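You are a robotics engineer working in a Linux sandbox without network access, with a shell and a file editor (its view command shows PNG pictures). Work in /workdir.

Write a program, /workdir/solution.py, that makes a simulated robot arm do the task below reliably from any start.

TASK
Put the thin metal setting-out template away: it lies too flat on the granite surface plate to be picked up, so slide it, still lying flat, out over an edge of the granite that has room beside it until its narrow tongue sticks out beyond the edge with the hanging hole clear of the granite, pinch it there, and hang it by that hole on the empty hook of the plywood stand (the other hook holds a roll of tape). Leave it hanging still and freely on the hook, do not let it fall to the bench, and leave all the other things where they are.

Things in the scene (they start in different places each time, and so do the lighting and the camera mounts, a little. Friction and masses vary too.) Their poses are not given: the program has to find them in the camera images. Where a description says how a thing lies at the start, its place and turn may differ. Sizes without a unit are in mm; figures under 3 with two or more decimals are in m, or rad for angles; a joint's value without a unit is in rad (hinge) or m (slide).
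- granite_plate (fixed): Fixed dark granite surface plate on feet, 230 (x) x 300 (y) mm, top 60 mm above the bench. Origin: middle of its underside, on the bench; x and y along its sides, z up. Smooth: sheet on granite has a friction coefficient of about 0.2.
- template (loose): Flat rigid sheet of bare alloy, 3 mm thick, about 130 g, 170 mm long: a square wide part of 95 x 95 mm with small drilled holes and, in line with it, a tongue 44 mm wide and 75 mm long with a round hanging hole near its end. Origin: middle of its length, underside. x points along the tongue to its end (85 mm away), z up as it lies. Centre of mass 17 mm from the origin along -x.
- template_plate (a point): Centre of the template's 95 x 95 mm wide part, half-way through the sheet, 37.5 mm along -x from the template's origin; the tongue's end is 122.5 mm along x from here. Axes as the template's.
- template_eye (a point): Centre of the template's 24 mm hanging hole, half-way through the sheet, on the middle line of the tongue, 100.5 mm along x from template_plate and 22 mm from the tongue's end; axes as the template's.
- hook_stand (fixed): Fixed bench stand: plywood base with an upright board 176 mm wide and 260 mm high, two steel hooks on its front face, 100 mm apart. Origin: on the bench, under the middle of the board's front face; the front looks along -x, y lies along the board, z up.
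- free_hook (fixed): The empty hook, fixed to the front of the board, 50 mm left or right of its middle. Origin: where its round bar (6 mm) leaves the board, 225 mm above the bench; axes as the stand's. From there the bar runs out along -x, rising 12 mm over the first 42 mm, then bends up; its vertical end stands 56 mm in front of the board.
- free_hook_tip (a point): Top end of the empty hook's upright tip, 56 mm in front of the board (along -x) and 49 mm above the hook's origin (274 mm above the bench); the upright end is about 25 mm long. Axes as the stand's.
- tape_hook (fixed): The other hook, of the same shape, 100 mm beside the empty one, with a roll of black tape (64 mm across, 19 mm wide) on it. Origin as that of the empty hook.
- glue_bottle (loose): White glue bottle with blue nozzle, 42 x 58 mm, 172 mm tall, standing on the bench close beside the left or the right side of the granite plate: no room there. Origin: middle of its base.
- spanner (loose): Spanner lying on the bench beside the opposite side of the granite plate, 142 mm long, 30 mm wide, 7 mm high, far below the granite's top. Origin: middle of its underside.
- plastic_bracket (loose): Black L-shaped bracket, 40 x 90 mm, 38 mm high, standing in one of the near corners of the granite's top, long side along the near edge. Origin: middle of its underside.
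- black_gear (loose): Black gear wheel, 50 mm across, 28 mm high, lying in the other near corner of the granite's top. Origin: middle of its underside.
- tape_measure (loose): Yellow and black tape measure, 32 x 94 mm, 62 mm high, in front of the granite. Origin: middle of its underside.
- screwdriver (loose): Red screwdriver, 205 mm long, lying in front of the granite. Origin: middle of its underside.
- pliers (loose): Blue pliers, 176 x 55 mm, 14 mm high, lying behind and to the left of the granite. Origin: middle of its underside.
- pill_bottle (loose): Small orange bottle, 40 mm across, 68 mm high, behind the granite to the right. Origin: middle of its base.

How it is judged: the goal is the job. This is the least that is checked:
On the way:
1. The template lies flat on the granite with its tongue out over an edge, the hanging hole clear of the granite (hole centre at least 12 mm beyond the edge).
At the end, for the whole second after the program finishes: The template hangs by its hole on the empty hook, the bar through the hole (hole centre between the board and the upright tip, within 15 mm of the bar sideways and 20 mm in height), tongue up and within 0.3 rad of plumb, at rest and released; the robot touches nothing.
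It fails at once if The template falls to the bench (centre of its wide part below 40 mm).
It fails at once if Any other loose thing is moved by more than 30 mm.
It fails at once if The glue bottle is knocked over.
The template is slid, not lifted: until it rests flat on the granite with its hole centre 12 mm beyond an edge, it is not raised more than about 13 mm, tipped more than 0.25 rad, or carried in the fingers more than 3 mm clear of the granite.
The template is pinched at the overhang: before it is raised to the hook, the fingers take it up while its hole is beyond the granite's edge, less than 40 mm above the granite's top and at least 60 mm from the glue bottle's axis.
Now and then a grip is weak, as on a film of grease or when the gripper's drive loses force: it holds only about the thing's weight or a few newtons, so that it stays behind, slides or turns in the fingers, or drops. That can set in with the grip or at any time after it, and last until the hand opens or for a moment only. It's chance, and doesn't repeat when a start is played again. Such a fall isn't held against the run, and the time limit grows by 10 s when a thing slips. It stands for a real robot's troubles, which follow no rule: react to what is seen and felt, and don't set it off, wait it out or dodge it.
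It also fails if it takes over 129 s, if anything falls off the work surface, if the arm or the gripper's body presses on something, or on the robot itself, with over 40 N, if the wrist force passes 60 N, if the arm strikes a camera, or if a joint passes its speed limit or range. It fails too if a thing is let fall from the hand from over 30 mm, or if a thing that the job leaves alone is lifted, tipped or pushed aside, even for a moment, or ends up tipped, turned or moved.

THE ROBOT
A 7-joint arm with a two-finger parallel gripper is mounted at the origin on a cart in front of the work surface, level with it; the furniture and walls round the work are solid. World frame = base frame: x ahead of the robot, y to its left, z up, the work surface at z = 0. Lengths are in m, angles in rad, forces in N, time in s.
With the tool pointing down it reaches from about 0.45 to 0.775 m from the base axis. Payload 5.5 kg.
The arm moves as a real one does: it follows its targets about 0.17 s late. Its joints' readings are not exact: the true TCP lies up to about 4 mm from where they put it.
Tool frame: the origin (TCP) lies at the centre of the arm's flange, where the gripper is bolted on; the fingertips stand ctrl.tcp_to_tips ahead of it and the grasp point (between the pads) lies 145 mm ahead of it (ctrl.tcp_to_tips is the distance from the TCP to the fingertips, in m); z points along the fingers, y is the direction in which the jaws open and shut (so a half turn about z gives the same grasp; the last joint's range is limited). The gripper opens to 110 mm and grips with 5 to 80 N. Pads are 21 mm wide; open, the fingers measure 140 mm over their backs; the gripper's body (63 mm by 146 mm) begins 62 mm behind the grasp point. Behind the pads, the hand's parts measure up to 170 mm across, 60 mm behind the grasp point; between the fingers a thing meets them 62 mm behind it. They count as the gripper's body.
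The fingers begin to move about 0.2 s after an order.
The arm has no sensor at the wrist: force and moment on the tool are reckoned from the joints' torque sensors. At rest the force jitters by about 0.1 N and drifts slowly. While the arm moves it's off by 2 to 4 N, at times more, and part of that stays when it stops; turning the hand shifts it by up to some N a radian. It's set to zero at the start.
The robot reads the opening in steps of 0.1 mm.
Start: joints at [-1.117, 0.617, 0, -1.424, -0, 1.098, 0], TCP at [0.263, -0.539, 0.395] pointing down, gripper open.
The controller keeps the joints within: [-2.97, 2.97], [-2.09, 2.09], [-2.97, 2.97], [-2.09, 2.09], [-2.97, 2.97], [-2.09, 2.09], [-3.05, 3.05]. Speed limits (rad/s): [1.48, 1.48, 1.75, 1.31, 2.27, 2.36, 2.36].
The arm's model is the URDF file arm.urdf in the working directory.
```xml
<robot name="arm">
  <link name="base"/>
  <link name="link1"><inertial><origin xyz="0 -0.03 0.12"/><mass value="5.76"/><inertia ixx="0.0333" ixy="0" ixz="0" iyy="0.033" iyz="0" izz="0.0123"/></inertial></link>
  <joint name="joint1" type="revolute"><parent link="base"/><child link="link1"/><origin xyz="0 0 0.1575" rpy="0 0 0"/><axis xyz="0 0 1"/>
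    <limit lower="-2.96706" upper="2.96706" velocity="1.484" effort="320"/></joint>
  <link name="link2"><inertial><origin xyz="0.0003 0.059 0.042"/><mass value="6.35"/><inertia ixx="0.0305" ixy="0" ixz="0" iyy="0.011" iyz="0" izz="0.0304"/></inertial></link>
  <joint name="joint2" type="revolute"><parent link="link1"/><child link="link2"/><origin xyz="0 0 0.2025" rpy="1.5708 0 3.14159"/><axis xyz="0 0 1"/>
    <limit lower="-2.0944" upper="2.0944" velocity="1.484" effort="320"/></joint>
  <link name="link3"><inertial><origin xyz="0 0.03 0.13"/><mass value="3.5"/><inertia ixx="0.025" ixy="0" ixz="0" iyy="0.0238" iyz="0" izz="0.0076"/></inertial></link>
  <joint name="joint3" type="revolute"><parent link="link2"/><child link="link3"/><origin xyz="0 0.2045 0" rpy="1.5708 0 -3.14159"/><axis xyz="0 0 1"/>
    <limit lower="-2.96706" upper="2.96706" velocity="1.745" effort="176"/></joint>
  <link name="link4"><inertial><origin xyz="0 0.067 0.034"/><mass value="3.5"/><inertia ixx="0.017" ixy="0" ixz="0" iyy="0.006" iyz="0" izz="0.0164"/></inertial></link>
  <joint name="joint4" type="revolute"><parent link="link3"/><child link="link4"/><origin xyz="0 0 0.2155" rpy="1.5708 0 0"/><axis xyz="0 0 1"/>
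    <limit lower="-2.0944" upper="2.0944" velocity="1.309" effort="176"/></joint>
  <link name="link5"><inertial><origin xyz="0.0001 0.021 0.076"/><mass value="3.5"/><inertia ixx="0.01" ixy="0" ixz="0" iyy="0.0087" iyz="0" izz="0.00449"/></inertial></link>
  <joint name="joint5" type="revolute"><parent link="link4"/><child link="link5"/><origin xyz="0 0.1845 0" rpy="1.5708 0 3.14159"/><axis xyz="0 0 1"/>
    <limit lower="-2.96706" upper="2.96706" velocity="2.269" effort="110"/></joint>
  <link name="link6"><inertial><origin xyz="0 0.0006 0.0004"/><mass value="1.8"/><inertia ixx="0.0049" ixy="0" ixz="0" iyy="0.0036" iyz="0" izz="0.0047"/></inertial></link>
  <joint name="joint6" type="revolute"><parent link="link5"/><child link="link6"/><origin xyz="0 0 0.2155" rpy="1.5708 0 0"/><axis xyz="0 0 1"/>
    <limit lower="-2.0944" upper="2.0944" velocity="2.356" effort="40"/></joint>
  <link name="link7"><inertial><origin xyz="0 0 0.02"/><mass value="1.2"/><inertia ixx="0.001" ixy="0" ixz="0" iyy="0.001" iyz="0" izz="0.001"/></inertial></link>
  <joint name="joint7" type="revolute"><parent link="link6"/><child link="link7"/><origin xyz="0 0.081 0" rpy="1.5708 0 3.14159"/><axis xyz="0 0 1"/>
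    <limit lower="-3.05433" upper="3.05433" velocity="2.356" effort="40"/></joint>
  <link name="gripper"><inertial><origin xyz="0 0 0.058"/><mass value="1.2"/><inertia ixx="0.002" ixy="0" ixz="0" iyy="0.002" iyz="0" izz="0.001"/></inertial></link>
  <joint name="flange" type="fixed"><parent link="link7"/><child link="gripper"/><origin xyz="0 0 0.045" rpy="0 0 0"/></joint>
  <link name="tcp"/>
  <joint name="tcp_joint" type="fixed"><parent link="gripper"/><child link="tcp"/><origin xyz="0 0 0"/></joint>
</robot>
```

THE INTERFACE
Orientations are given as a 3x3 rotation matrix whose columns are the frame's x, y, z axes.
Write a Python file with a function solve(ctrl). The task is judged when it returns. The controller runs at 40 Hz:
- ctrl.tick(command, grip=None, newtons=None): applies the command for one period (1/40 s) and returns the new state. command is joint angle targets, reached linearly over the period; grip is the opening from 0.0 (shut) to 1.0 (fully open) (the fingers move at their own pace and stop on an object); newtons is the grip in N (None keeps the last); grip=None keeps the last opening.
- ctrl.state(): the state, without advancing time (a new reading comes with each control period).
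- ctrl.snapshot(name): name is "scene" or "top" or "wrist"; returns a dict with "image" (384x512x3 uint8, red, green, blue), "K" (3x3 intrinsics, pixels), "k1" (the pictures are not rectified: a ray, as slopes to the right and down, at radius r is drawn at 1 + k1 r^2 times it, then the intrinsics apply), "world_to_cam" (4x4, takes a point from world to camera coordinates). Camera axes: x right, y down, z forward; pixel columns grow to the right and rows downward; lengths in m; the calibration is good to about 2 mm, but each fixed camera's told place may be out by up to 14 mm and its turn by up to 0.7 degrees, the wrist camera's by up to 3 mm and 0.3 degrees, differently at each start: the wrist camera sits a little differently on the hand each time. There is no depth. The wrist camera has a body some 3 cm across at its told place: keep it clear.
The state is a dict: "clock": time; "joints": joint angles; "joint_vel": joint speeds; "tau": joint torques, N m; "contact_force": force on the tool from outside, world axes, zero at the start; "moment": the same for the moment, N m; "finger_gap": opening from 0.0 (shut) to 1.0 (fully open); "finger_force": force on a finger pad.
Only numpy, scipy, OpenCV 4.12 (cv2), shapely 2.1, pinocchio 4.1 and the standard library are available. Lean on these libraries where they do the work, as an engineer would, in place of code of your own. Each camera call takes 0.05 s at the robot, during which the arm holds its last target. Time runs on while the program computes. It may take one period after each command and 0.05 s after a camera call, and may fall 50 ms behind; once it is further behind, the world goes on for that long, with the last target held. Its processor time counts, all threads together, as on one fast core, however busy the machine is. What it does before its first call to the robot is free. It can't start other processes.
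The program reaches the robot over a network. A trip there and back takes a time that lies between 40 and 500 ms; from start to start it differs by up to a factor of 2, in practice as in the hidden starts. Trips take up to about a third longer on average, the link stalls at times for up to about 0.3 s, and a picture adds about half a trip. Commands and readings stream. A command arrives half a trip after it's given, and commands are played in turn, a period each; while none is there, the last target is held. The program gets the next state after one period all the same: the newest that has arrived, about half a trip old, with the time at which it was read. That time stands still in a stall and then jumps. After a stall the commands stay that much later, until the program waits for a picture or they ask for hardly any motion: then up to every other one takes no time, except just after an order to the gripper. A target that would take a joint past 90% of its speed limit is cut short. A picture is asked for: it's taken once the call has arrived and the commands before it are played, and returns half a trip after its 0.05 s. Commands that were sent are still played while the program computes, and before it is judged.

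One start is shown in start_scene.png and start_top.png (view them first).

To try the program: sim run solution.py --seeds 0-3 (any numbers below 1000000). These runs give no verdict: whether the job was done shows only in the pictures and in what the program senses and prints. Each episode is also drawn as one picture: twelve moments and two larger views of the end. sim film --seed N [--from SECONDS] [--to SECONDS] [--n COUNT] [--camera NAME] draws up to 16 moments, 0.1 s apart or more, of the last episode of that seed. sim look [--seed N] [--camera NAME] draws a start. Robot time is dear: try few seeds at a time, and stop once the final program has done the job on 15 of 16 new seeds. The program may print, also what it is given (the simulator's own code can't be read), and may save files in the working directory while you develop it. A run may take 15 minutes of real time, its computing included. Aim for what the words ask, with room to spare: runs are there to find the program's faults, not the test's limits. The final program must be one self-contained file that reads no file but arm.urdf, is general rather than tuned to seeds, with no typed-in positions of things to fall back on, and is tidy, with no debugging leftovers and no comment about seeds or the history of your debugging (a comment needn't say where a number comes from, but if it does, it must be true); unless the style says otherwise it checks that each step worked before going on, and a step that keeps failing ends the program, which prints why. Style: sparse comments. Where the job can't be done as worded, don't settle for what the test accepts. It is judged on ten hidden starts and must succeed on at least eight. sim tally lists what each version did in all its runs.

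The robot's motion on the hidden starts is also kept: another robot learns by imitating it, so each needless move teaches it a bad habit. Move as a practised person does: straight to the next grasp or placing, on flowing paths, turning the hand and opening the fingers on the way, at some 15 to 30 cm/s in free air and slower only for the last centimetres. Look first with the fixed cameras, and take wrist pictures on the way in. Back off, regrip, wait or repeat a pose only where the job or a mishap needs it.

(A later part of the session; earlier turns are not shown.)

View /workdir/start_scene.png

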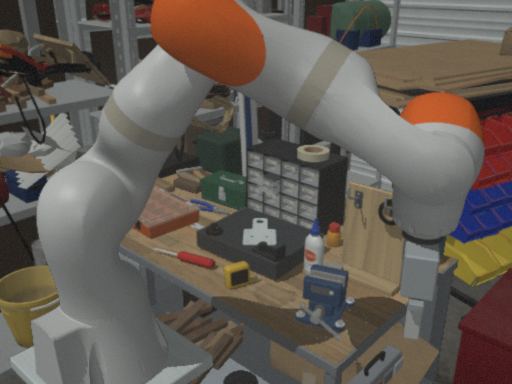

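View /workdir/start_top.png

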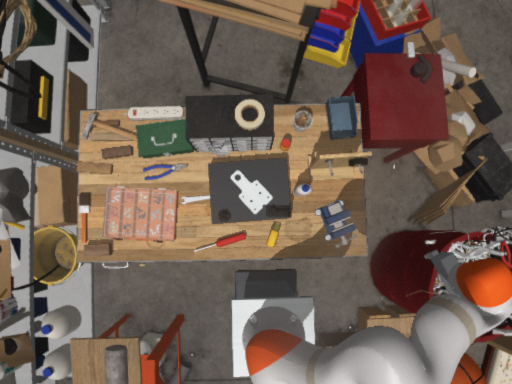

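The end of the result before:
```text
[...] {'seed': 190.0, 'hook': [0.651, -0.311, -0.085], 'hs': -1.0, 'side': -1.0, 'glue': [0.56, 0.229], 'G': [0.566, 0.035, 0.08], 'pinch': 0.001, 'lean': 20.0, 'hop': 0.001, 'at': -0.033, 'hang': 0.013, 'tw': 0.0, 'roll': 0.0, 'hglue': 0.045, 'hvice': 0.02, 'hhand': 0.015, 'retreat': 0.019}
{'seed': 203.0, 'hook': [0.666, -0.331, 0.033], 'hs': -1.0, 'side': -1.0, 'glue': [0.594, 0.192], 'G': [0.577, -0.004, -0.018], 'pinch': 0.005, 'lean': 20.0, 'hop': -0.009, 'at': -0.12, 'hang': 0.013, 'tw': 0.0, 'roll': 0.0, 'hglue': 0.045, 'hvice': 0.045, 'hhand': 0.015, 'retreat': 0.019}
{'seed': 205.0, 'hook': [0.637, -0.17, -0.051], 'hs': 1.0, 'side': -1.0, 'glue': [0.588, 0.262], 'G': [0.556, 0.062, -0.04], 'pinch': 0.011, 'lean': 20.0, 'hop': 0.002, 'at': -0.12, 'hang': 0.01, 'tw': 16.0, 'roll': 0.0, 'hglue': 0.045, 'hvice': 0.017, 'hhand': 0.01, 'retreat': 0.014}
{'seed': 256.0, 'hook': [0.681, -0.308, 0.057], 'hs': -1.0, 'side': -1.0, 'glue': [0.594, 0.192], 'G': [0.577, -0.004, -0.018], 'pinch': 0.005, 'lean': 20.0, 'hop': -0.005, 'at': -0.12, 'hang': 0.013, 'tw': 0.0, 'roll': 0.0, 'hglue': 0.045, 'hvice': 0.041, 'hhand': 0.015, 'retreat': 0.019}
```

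```bash
cd /workdir && cat solution.py wrap.py > dev.py && sim run dev.py --seeds 0,232,234,213
```

```text
seed 0: ran (25.47 s, 0.63 s of it while the program computed)
  peaks (forces smoothed over 0.04 s; joint_speed as a share of its limit): {'wrist_N': 5.49, 'joint_speed': 0.66}
  printed:
    vice 2.2281 [ 0.507  -0.2255  0.      0.3684  0.      0.    ]
      way 0.26 0.0 0.0 0.045 [0.045 0.045]
      refine 1.0 [-0.0068  0.0046  0.0003  0.0058  0.      0.    ]
      hang 0.0 16.0 0.0 1.0 0.0052
      hang 10.0 16.0 0.0 1.0 0.0052
      hang 20.0 16.0 0.0 1.0 0.0052
    survey 0.8243 [ 5.559e-01  7.040e-02  3.000e-04 -1.212e-01  0.000e+00  0.000e+00] [ 0.6088 -0.2025  0.2253  0.0645  0.      0.    ] 1 [0.6089 0.2574 0.0618 1.4496 0.     0.    ] 0.3491 4.975
    room [-0.1557] -0.0223 4.975
    edges True 3.3826 6.8833
      refine 0.9333 [-0.001  -0.0001 -0.0007 -0.0079  0.      0.    ]
    room [0.0067] 0.045 10.5667
    lifted 0.043 40.0 12.5667
      held 0.9767 [-0.175  -0.0717 -0.6473 -0.0786  0.0933 -0.6825]
      way 0.0 0.0 0.0 0.0262 [0.0262 0.045 ]
      held 0.907 [ 0.4053 -0.1868 -0.0106 -0.2565  0.1802 -0.8751]
    hook 0.8152 [ 0.0037 -0.0007 -0.0007 -0.0181  0.      0.    ] 16.4917
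      hang 20.8751 20.0 0.0 1.0 0.0062
      held 0.8511 [-0.8508  0.0705 -1.0206 -0.0126 -0.0225  1.0516]
    seated 0.0436 20.075 [-0.0339  0.0009  0.0011]
      hanging 0.9493 [-0.0035  0.0015 -0.0078] [0.0014 0.0179 0.9998]
      still 0.0 22.3833
      hanging 0.9348 [-0.0034  0.0016 -0.008 ] [0.001  0.0186 0.9998]
      still 0.0002 23.1083
      hanging 0.9348 [-0.0034  0.0016 -0.008 ] [0.0011 0.0184 0.9998]
      still 0.0002 23.925
    The template hangs still on the empty hook.
    saved data/r756164.pkl
seed 232: ran (24.12 s, 0.53 s of it while the program computed)
  peaks (forces smoothed over 0.04 s; joint_speed as a share of its limit): {'wrist_N': 7.61, 'joint_speed': 0.68}
  printed:
    vice 2.1517 [ 0.49   -0.2235  0.      0.3684  0.      0.    ]
      way 0.18 2.0 0.0 0.0449 [0.045 0.045]
      refine 1.0 [0.0081 0.0105 0.0005 0.0064 0.     0.    ]
      hang 0.0 4.0 0.0 0.0 0.0149
      hang 10.0 0.0 0.0 0.0 0.015
      hang 20.0 0.0 0.0 0.0 0.0133
    survey 0.7258 [5.724e-01 1.000e-04 5.000e-04 7.800e-03 0.000e+00 0.000e+00] [ 0.6725 -0.317   0.2255  0.0883  0.      0.    ] -1 [ 0.5453 -0.2079  0.062  -2.013   0.      0.    ] 0.3491 4.3
    room [-0.1777] -0.0016 4.3
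    edges True 3.1023 6.25
      refine 0.7867 [-0.0001  0.0009  0.0001 -0.0006  0.      0.    ]
    room [0.0083] 0.005 10.5333
    lifted 0.043 39.9996 12.4917
      held 0.878 [-0.5964 -0.1314 -0.3515 -0.0659 -0.0587 -0.6205]
      way 0.18 1.0 0.0 0.0024 [0.0133 0.045 ]
      held 1.0 [-0.675  -0.0357 -0.414  -0.2111 -0.0401 -0.4835]
    hook 0.7065 [ 0.0015 -0.0027  0.0005  0.0088  0.      0.    ] 15.725
      hang 20.4835 0.0 0.0 0.0 0.014
      held 0.5641 [ -0.8653   0.0204   3.1067  -0.0813   0.0558 -11.3497]
    seated 0.0436 19.2583 [-0.0291  0.0001 -0.0007]
      hanging 0.8913 [-0.004   0.0006 -0.0089] [-0.0037  0.0016  1.    ]
      still 0.0 21.3583
      hanging 0.913 [-0.0036  0.0007 -0.0092] [-3.9e-03  6.0e-04  1.0e+00]
      still 0.0004 21.9333
      hanging 0.913 [-0.0036  0.0007 -0.0092] [-4.1e-03  5.0e-04  1.0e+00]
      still 0.0005 22.6833
    The template hangs still on the empty hook.
    saved data/r605103.pkl
seed 234: ran (25.76 s, 0.69 s of it while the program computed)
  peaks (forces smoothed over 0.04 s; joint_speed as a share of its limit): {'wrist_N': 5.13, 'joint_speed': 0.69}
  printed:
    vice 2.2105 [ 0.505  -0.2335  0.      0.3684  0.      0.    ]
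      way 0.18 0.0 0.0 0.045 [0.045 0.045]
      refine 1.0 [-0.0082  0.0082  0.0005  0.0032  0.      0.    ]
      hang 0.0 20.0 0.0 0.0 0.0111
      hang 10.0 16.0 0.0 0.0 0.0106
      hang 20.0 12.0 0.0 0.0 0.0108
    survey 0.8281 [ 5.59e-01  5.98e-02  5.00e-04 -5.31e-02  0.00e+00  0.00e+00] [ 0.6367 -0.1769  0.2255  0.002   0.      0.    ] 1 [ 0.5093 -0.1456  0.062  -2.0739  0.      0.    ] 0.3491 4.9583
    room [-0.1906] -0.0132 4.9583
    edges True 1.3929 7.025
      refine 0.9067 [-0.0007  0.0008 -0.0003  0.0015  0.      0.    ]
    room [0.0078] 0.0093 11.4833
    lifted 0.043 39.9954 13.5083
      held 0.9286 [-0.4085 -0.0805 -0.5625 -0.0485 -0.0815 -0.3122]
      way 0.18 1.0 0.0 0.007 [0.009 0.045]
      held 0.9286 [-0.5392  0.0143 -0.6687 -0.0484 -0.0703 -0.2383]
    hook 0.6739 [ 0.0068 -0.0034 -0.     -0.0809  0.      0.    ] 16.7667
      hang 20.2383 16.0 0.0 0.0 0.0106
      held 0.881 [ 0.2541  0.0293  0.2029 -0.0826 -0.0335  0.0035]
    seated 0.0436 20.425 [-0.0335  0.0001  0.0021]
      hanging 0.9638 [-0.0039  0.0015 -0.0078] [-0.0046  0.0203  0.9998]
      still 0.0 22.7583
      hanging 0.9493 [-0.0037  0.0017 -0.008 ] [-0.005   0.0201  0.9998]
      still 0.0004 23.3833
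      hanging 0.9493 [-0.0037  0.0017 -0.008 ] [-0.005   0.0201  0.9998]
      still 0.0004 24.2
    The template hangs still on the empty hook.
    saved data/r605092.pkl
seed 213: ran (25.06 s, 0.65 s of it while the program computed)
  peaks (forces smoothed over 0.04 s; joint_speed as a share of its limit): {'wrist_N': 5.59, 'joint_speed': 0.69}
  printed:
    vice 2.0977 [ 0.4985 -0.2205  0.      0.3684  0.      0.    ]
      way 0.0 0.0 0.0 0.0409 [0.045  0.0409]
      refine 1.0 [ 0.0039 -0.0092  0.0003 -0.0165  0.      0.    ]
      hang 0.0 4.0 0.0 0.0 0.0146
      hang 10.0 0.0 0.0 0.0 0.015
      hang 20.0 0.0 0.0 0.0 0.0133
    survey 0.9375 [ 5.587e-01  6.130e-02  3.000e-04 -7.000e-04  0.000e+00  0.000e+00] [ 0.6462 -0.2943  0.2253 -0.0312  0.      0.    ] -1 [ 0.5198 -0.1464  0.0618 -2.0215  0.      0.    ] 0.3491 4.5917
    room [-0.2041] -0.0085 4.5917
    edges True 3.3386 6.4917
      refine 0.8267 [-0.0007  0.0013 -0.      0.0012  0.      0.    ]
    room [0.0079] 0.014 11.1
    lifted 0.043 39.9999 13.1
      held 0.8333 [-0.4249 -0.2823 -0.2782 -0.06    0.0011 -0.6978]
      way 0.18 1.0 0.0 0.014 [0.014 0.045]
      held 0.9512 [-0.1292 -0.1502  0.0031 -0.342  -0.117  -0.776 ]
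    hook 0.7609 [-0.0008  0.0009  0.0006 -0.038   0.      0.    ] 16.3583
      hang 20.776 0.0 0.0 0.0 0.0135
      held 0.5897 [-1.08480e+00  8.80000e-03  2.73840e+00  2.40000e-03 -1.53600e-01
     -1.04694e+01]
    seated 0.0436 19.95 [-0.0287  0.0001 -0.0009]
      hanging 0.9058 [-0.0034  0.001  -0.0094] [-0.0045 -0.0024  1.    ]
      still 0.0 22.175
      hanging 0.913 [-0.0034  0.001  -0.0092] [-0.0057 -0.0027  1.    ]
      still 0.0002 22.8083
      hanging 0.9203 [-0.0034  0.001  -0.0092] [-0.0057 -0.0028  1.    ]
      still 0.0002 23.5333
    The template hangs still on the empty hook.
    saved data/r792838.pkl
seed 0 drawn, picture: /workdir/pics/film_22_0.png
seed 213 drawn, picture: /workdir/pics/film_22_213.png
seed 232 drawn, picture: /workdir/pics/film_22_232.png
seed 234 drawn, picture: /workdir/pics/film_22_234.png
4 run
```

View /workdir/pics/film_22_232.png

```bash
cd /workdir && cat flog.py shots.py; python flog.py data/r792838.pkl 17 20.5 4; python shots.py data/r792838.pkl 5 6 7
```

View /workdir/m.png

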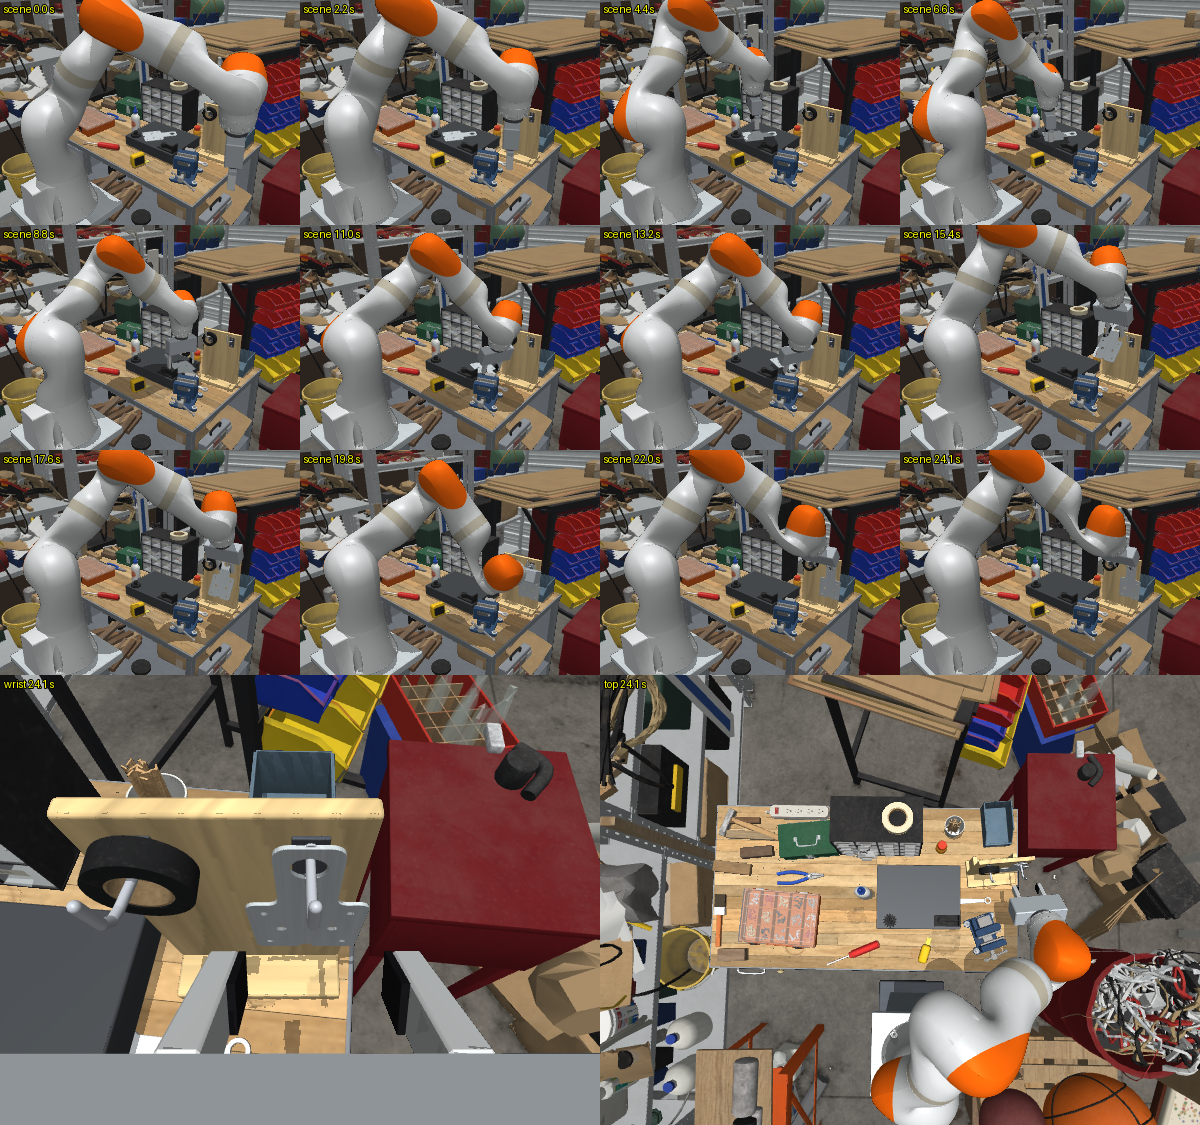

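```text
import sys,util,numpy as np
from solution import *
np.set_printoptions(precision=1,suppress=True,linewidth=190)
shots,log=util.load(sys.argv[1]); a,b,st=map(float,sys.argv[2:5]); k=Kinematics(); last=-9
for q,kw,s in log:
    if a<=s['clock']<=b and s['clock']>=last+st-1e-3:
        last=s['clock']; h=pose_of(k.hand(s['joints'])@frame(pitch=np.pi))
        print(round(last,2),h[:3]*1e3,h[3:]/DEG,'F',s['contact_force'],'gap',round(s['finger_gap']*110,1),round(s['finger_force'],1))
import sys,util,numpy as np,cv2
shots,log=util.load(sys.argv[1]); W=[s[1]['image'] for s in shots]
idx=[int(a) for a in sys.argv[2:]] or list(range(len(W)))
f=1.75 if len(idx)<=4 else 1.25 if len(idx)<=9 else 1; n=2 if len(idx)<=4 else 3 if len(idx)<=9 else 4
W=[cv2.putText(cv2.resize(W[i],None,fx=f,fy=f,interpolation=cv2.INTER_CUBIC),f'{i} t={shots[i][2]["clock"]:.1f}',(5,20),0,.6,(255,0,255),2) for i in idx]
while len(W)%n: W.append(0*W[0])
util.save('m.png',np.vstack([np.hstack(W[i:i+n]) for i in range(0,len(W),n)]))
17.01 [ 533.8 -272.6  307.3] [ -2.    0.  -19.9] F [-2.3 -4.2 -2.3] gap 43.6 12.0
```

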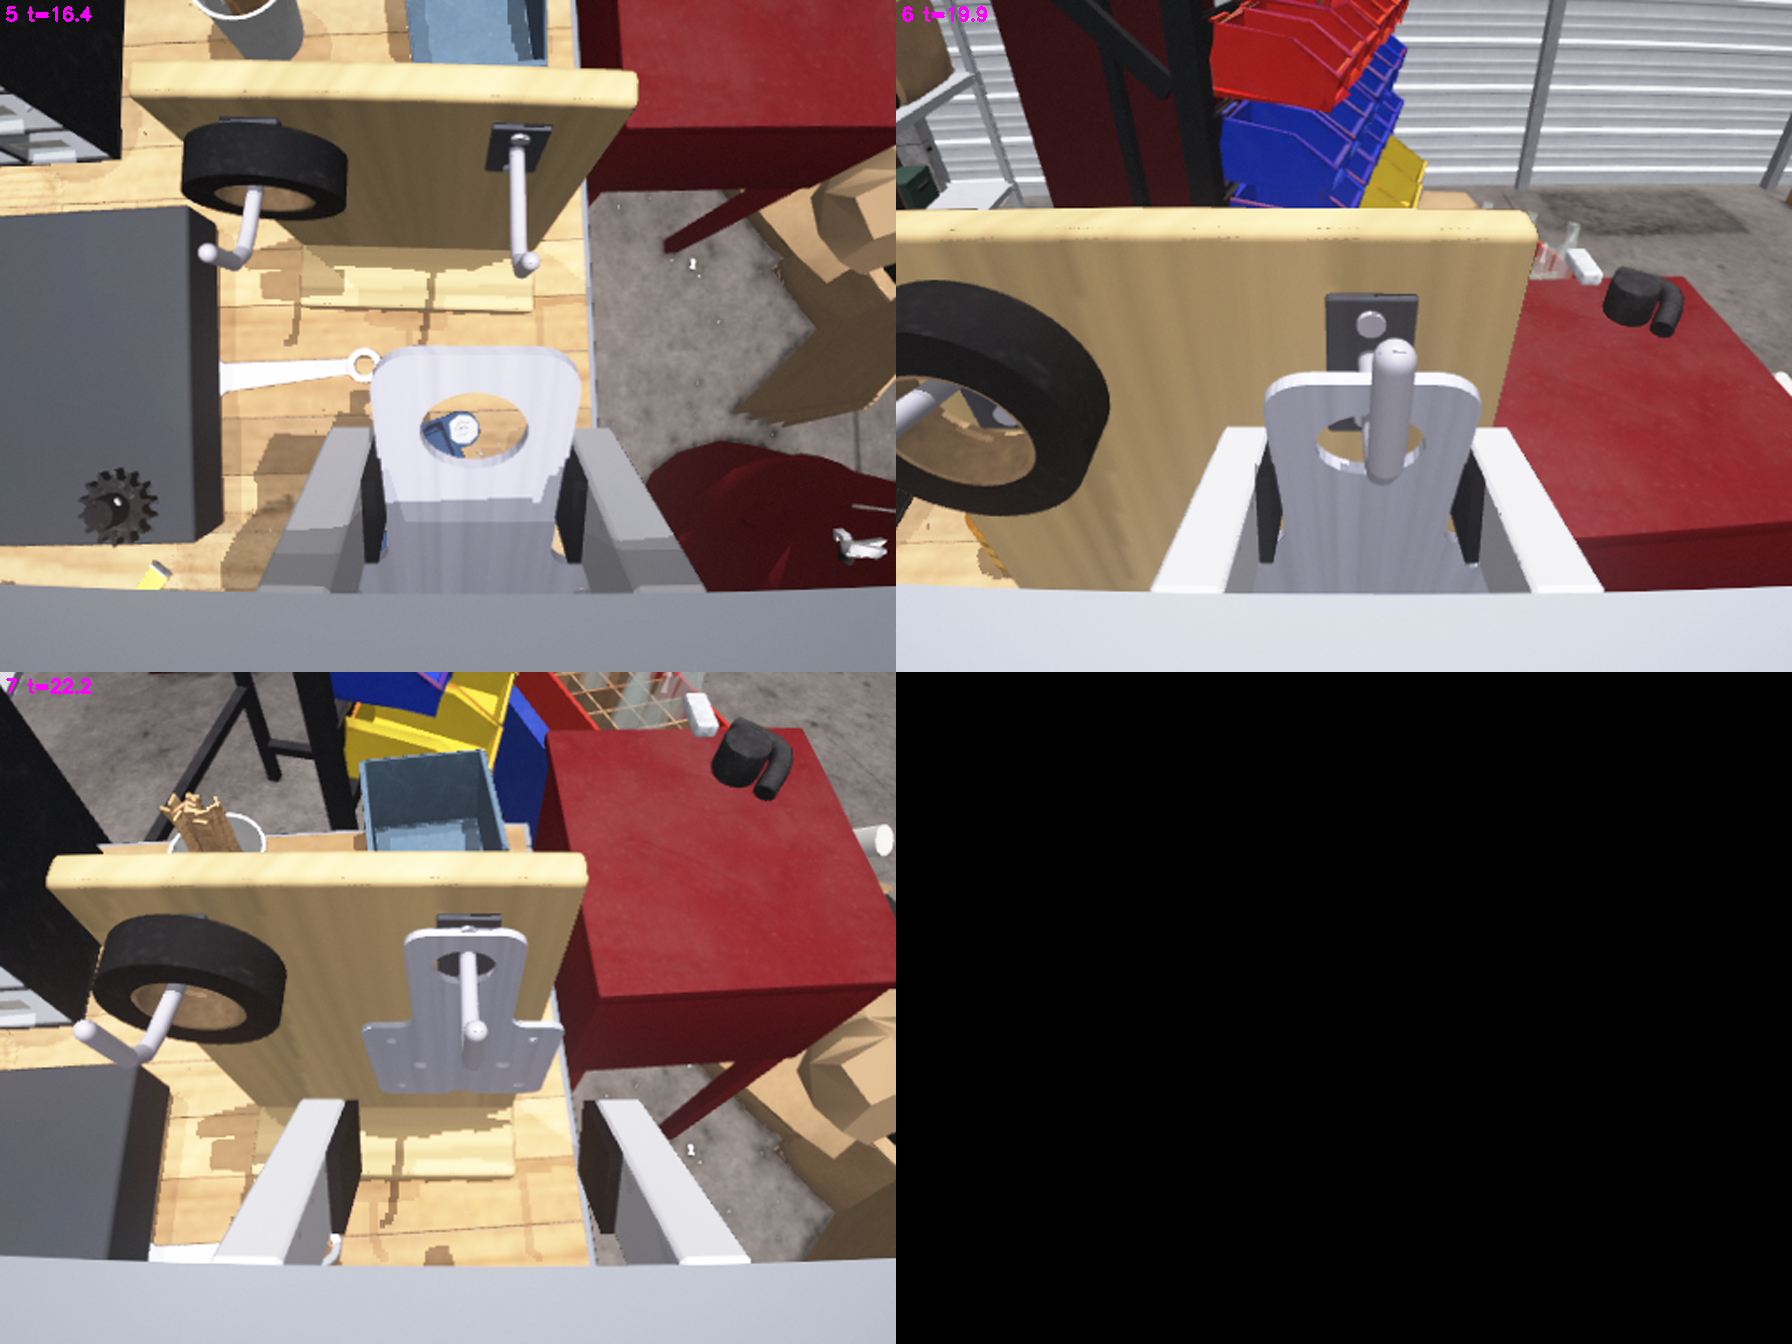

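```bash
cd /workdir && python flog.py data/r792838.pkl 16.4 20.2 0.1; sim film --seed 213 --from 16.4 --to 19.9 --n 16 --camera wrist
```

```text
16.44 [ 528.8 -270.5  309.2] [ -1.8   0.  -20. ] F [ 0.1 -4.  -3.6] gap 43.0 40.0
16.54 [ 528.8 -270.6  309.2] [ -1.8   0.  -20. ] F [ 0.2 -4.1 -3.5] gap 43.0 40.0
16.66 [ 528.8 -270.6  309.2] [ -1.8   0.  -20. ] F [ 0.1 -4.2 -3.6] gap 43.0 40.0
16.76 [ 528.8 -270.6  309.2] [ -1.8   0.  -20. ] F [-0.  -4.2 -3.4] gap 43.6 12.0
16.87 [ 529.1 -270.7  309.1] [ -1.8   0.  -20. ] F [-0.6 -3.7 -3.2] gap 43.6 12.0
16.99 [ 532.9 -272.3  307.7] [ -2.    0.  -19.9] F [-1.9 -3.8 -2.6] gap 43.6 12.0
17.11 [ 541.2 -275.5  304.2] [ -2.4   0.  -19.8] F [-2.2 -3.6 -2. ] gap 43.6 12.0
17.22 [ 550.9 -279.4  299.2] [ -2.9  -0.  -19.6] F [-2.4 -3.5 -2.1] gap 43.6 12.0
17.32 [ 559.8 -282.9  292.9] [ -3.3  -0.  -19.5] F [-1.2 -3.3 -1.6] gap 43.6 12.0
17.43 [ 567.4 -285.7  284.2] [ -3.7  -0.  -19.3] F [-1.2 -4.4 -1.6] gap 43.6 12.0
17.57 [ 572.1 -287.5  273.5] [ -3.9   0.  -19.3] F [-1.4 -4.6 -1.9] gap 43.6 12.0
17.68 [ 573.2 -288.   267. ] [ -3.9   0.  -19.4] F [-1.7 -4.7 -1.6] gap 43.6 12.0
17.8 [ 573.6 -288.1  261.3] [ -4.    0.  -19.7] F [-1.2 -4.9 -0.6] gap 43.6 12.0
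17.91 [ 573.9 -288.1  256.4] [ -3.9   0.  -20.2] F [-0.9 -5.3 -1.2] gap 43.6 12.0
18.01 [ 574.3 -288.1  251.9] [ -3.9   0.  -20.9] F [-0.8 -5.2 -0.7] gap 43.6 12.0
18.11 [ 575.  -287.9  247.4] [ -3.9   0.1 -22.2] F [-0.8 -4.6 -0.9] gap 43.6 12.0
18.21 [ 576.3 -287.6  243. ] [ -3.8   0.1 -24.1] F [-0.6 -5.3 -1.7] gap 43.6 12.0
18.31 [ 578.1 -287.1  238.8] [ -3.7   0.3 -26.7] F [-1.2 -5.1 -2.1] gap 43.6 12.0
18.41 [ 580.3 -286.6  235. ] [ -3.6   0.4 -29.8] F [-1.5 -5.4 -2. ] gap 43.6 12.0
18.51 [ 582.7 -286.3  231.8] [ -3.5   0.4 -33.2] F [-1.7 -5.8 -2. ] gap 43.6 12.0
18.61 [ 584.9 -286.2  229.1] [ -3.5   0.5 -36.6] F [-1.4 -5.3 -2.2] gap 43.6 12.0
18.72 [ 587.4 -286.2  226.7] [ -3.5   0.5 -40.3] F [-1.4 -4.2 -2.6] gap 43.6 12.0
18.83 [ 590.5 -286.2  224.4] [ -3.5   0.6 -44.3] F [-0.9 -3.9 -3.4] gap 43.6 12.0
18.93 [ 593.9 -286.3  222.6] [ -3.5   0.6 -48. ] F [-1.8 -4.3 -3.7] gap 43.6 12.0
19.06 [ 598.8 -287.1  221. ] [ -3.6   0.5 -52.5] F [-1.9 -3.3 -5.1] gap 43.6 12.0
19.16 [ 603. -288.  220.] [ -3.7   0.4 -55.7] F [-1.2 -3.5 -5.1] gap 43.6 12.0
19.26 [ 607.3 -288.7  219. ] [ -3.7   0.4 -58.8] F [-0.6 -4.7 -4.5] gap 43.6 12.0
19.36 [ 611.4 -289.3  217.5] [ -3.8   0.3 -61.8] F [-0.4 -3.8 -4. ] gap 43.6 12.0
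19.46 [ 614.4 -289.9  215.1] [ -3.8   0.2 -64.5] F [ 0.  -4.3 -4.6] gap 43.6 12.0
19.98 [ 617.2 -291.2  206.1] [ -4.    0.  -68.2] F [ 1.6 -4.4  3.3] gap 43.6 12.0
20.08 [ 617.3 -291.2  206. ] [ -4.   -0.  -68.3] F [ 1.5 -4.7  3.3] gap 43.6 12.0
20.18 [ 617.3 -291.2  206. ] [ -4.   -0.  -68.3] F [ 1.6 -4.6  3.3] gap 43.6 12.0
picture: /workdir/pics/part_2_213.png
```

View /workdir/pics/part_2_213.png

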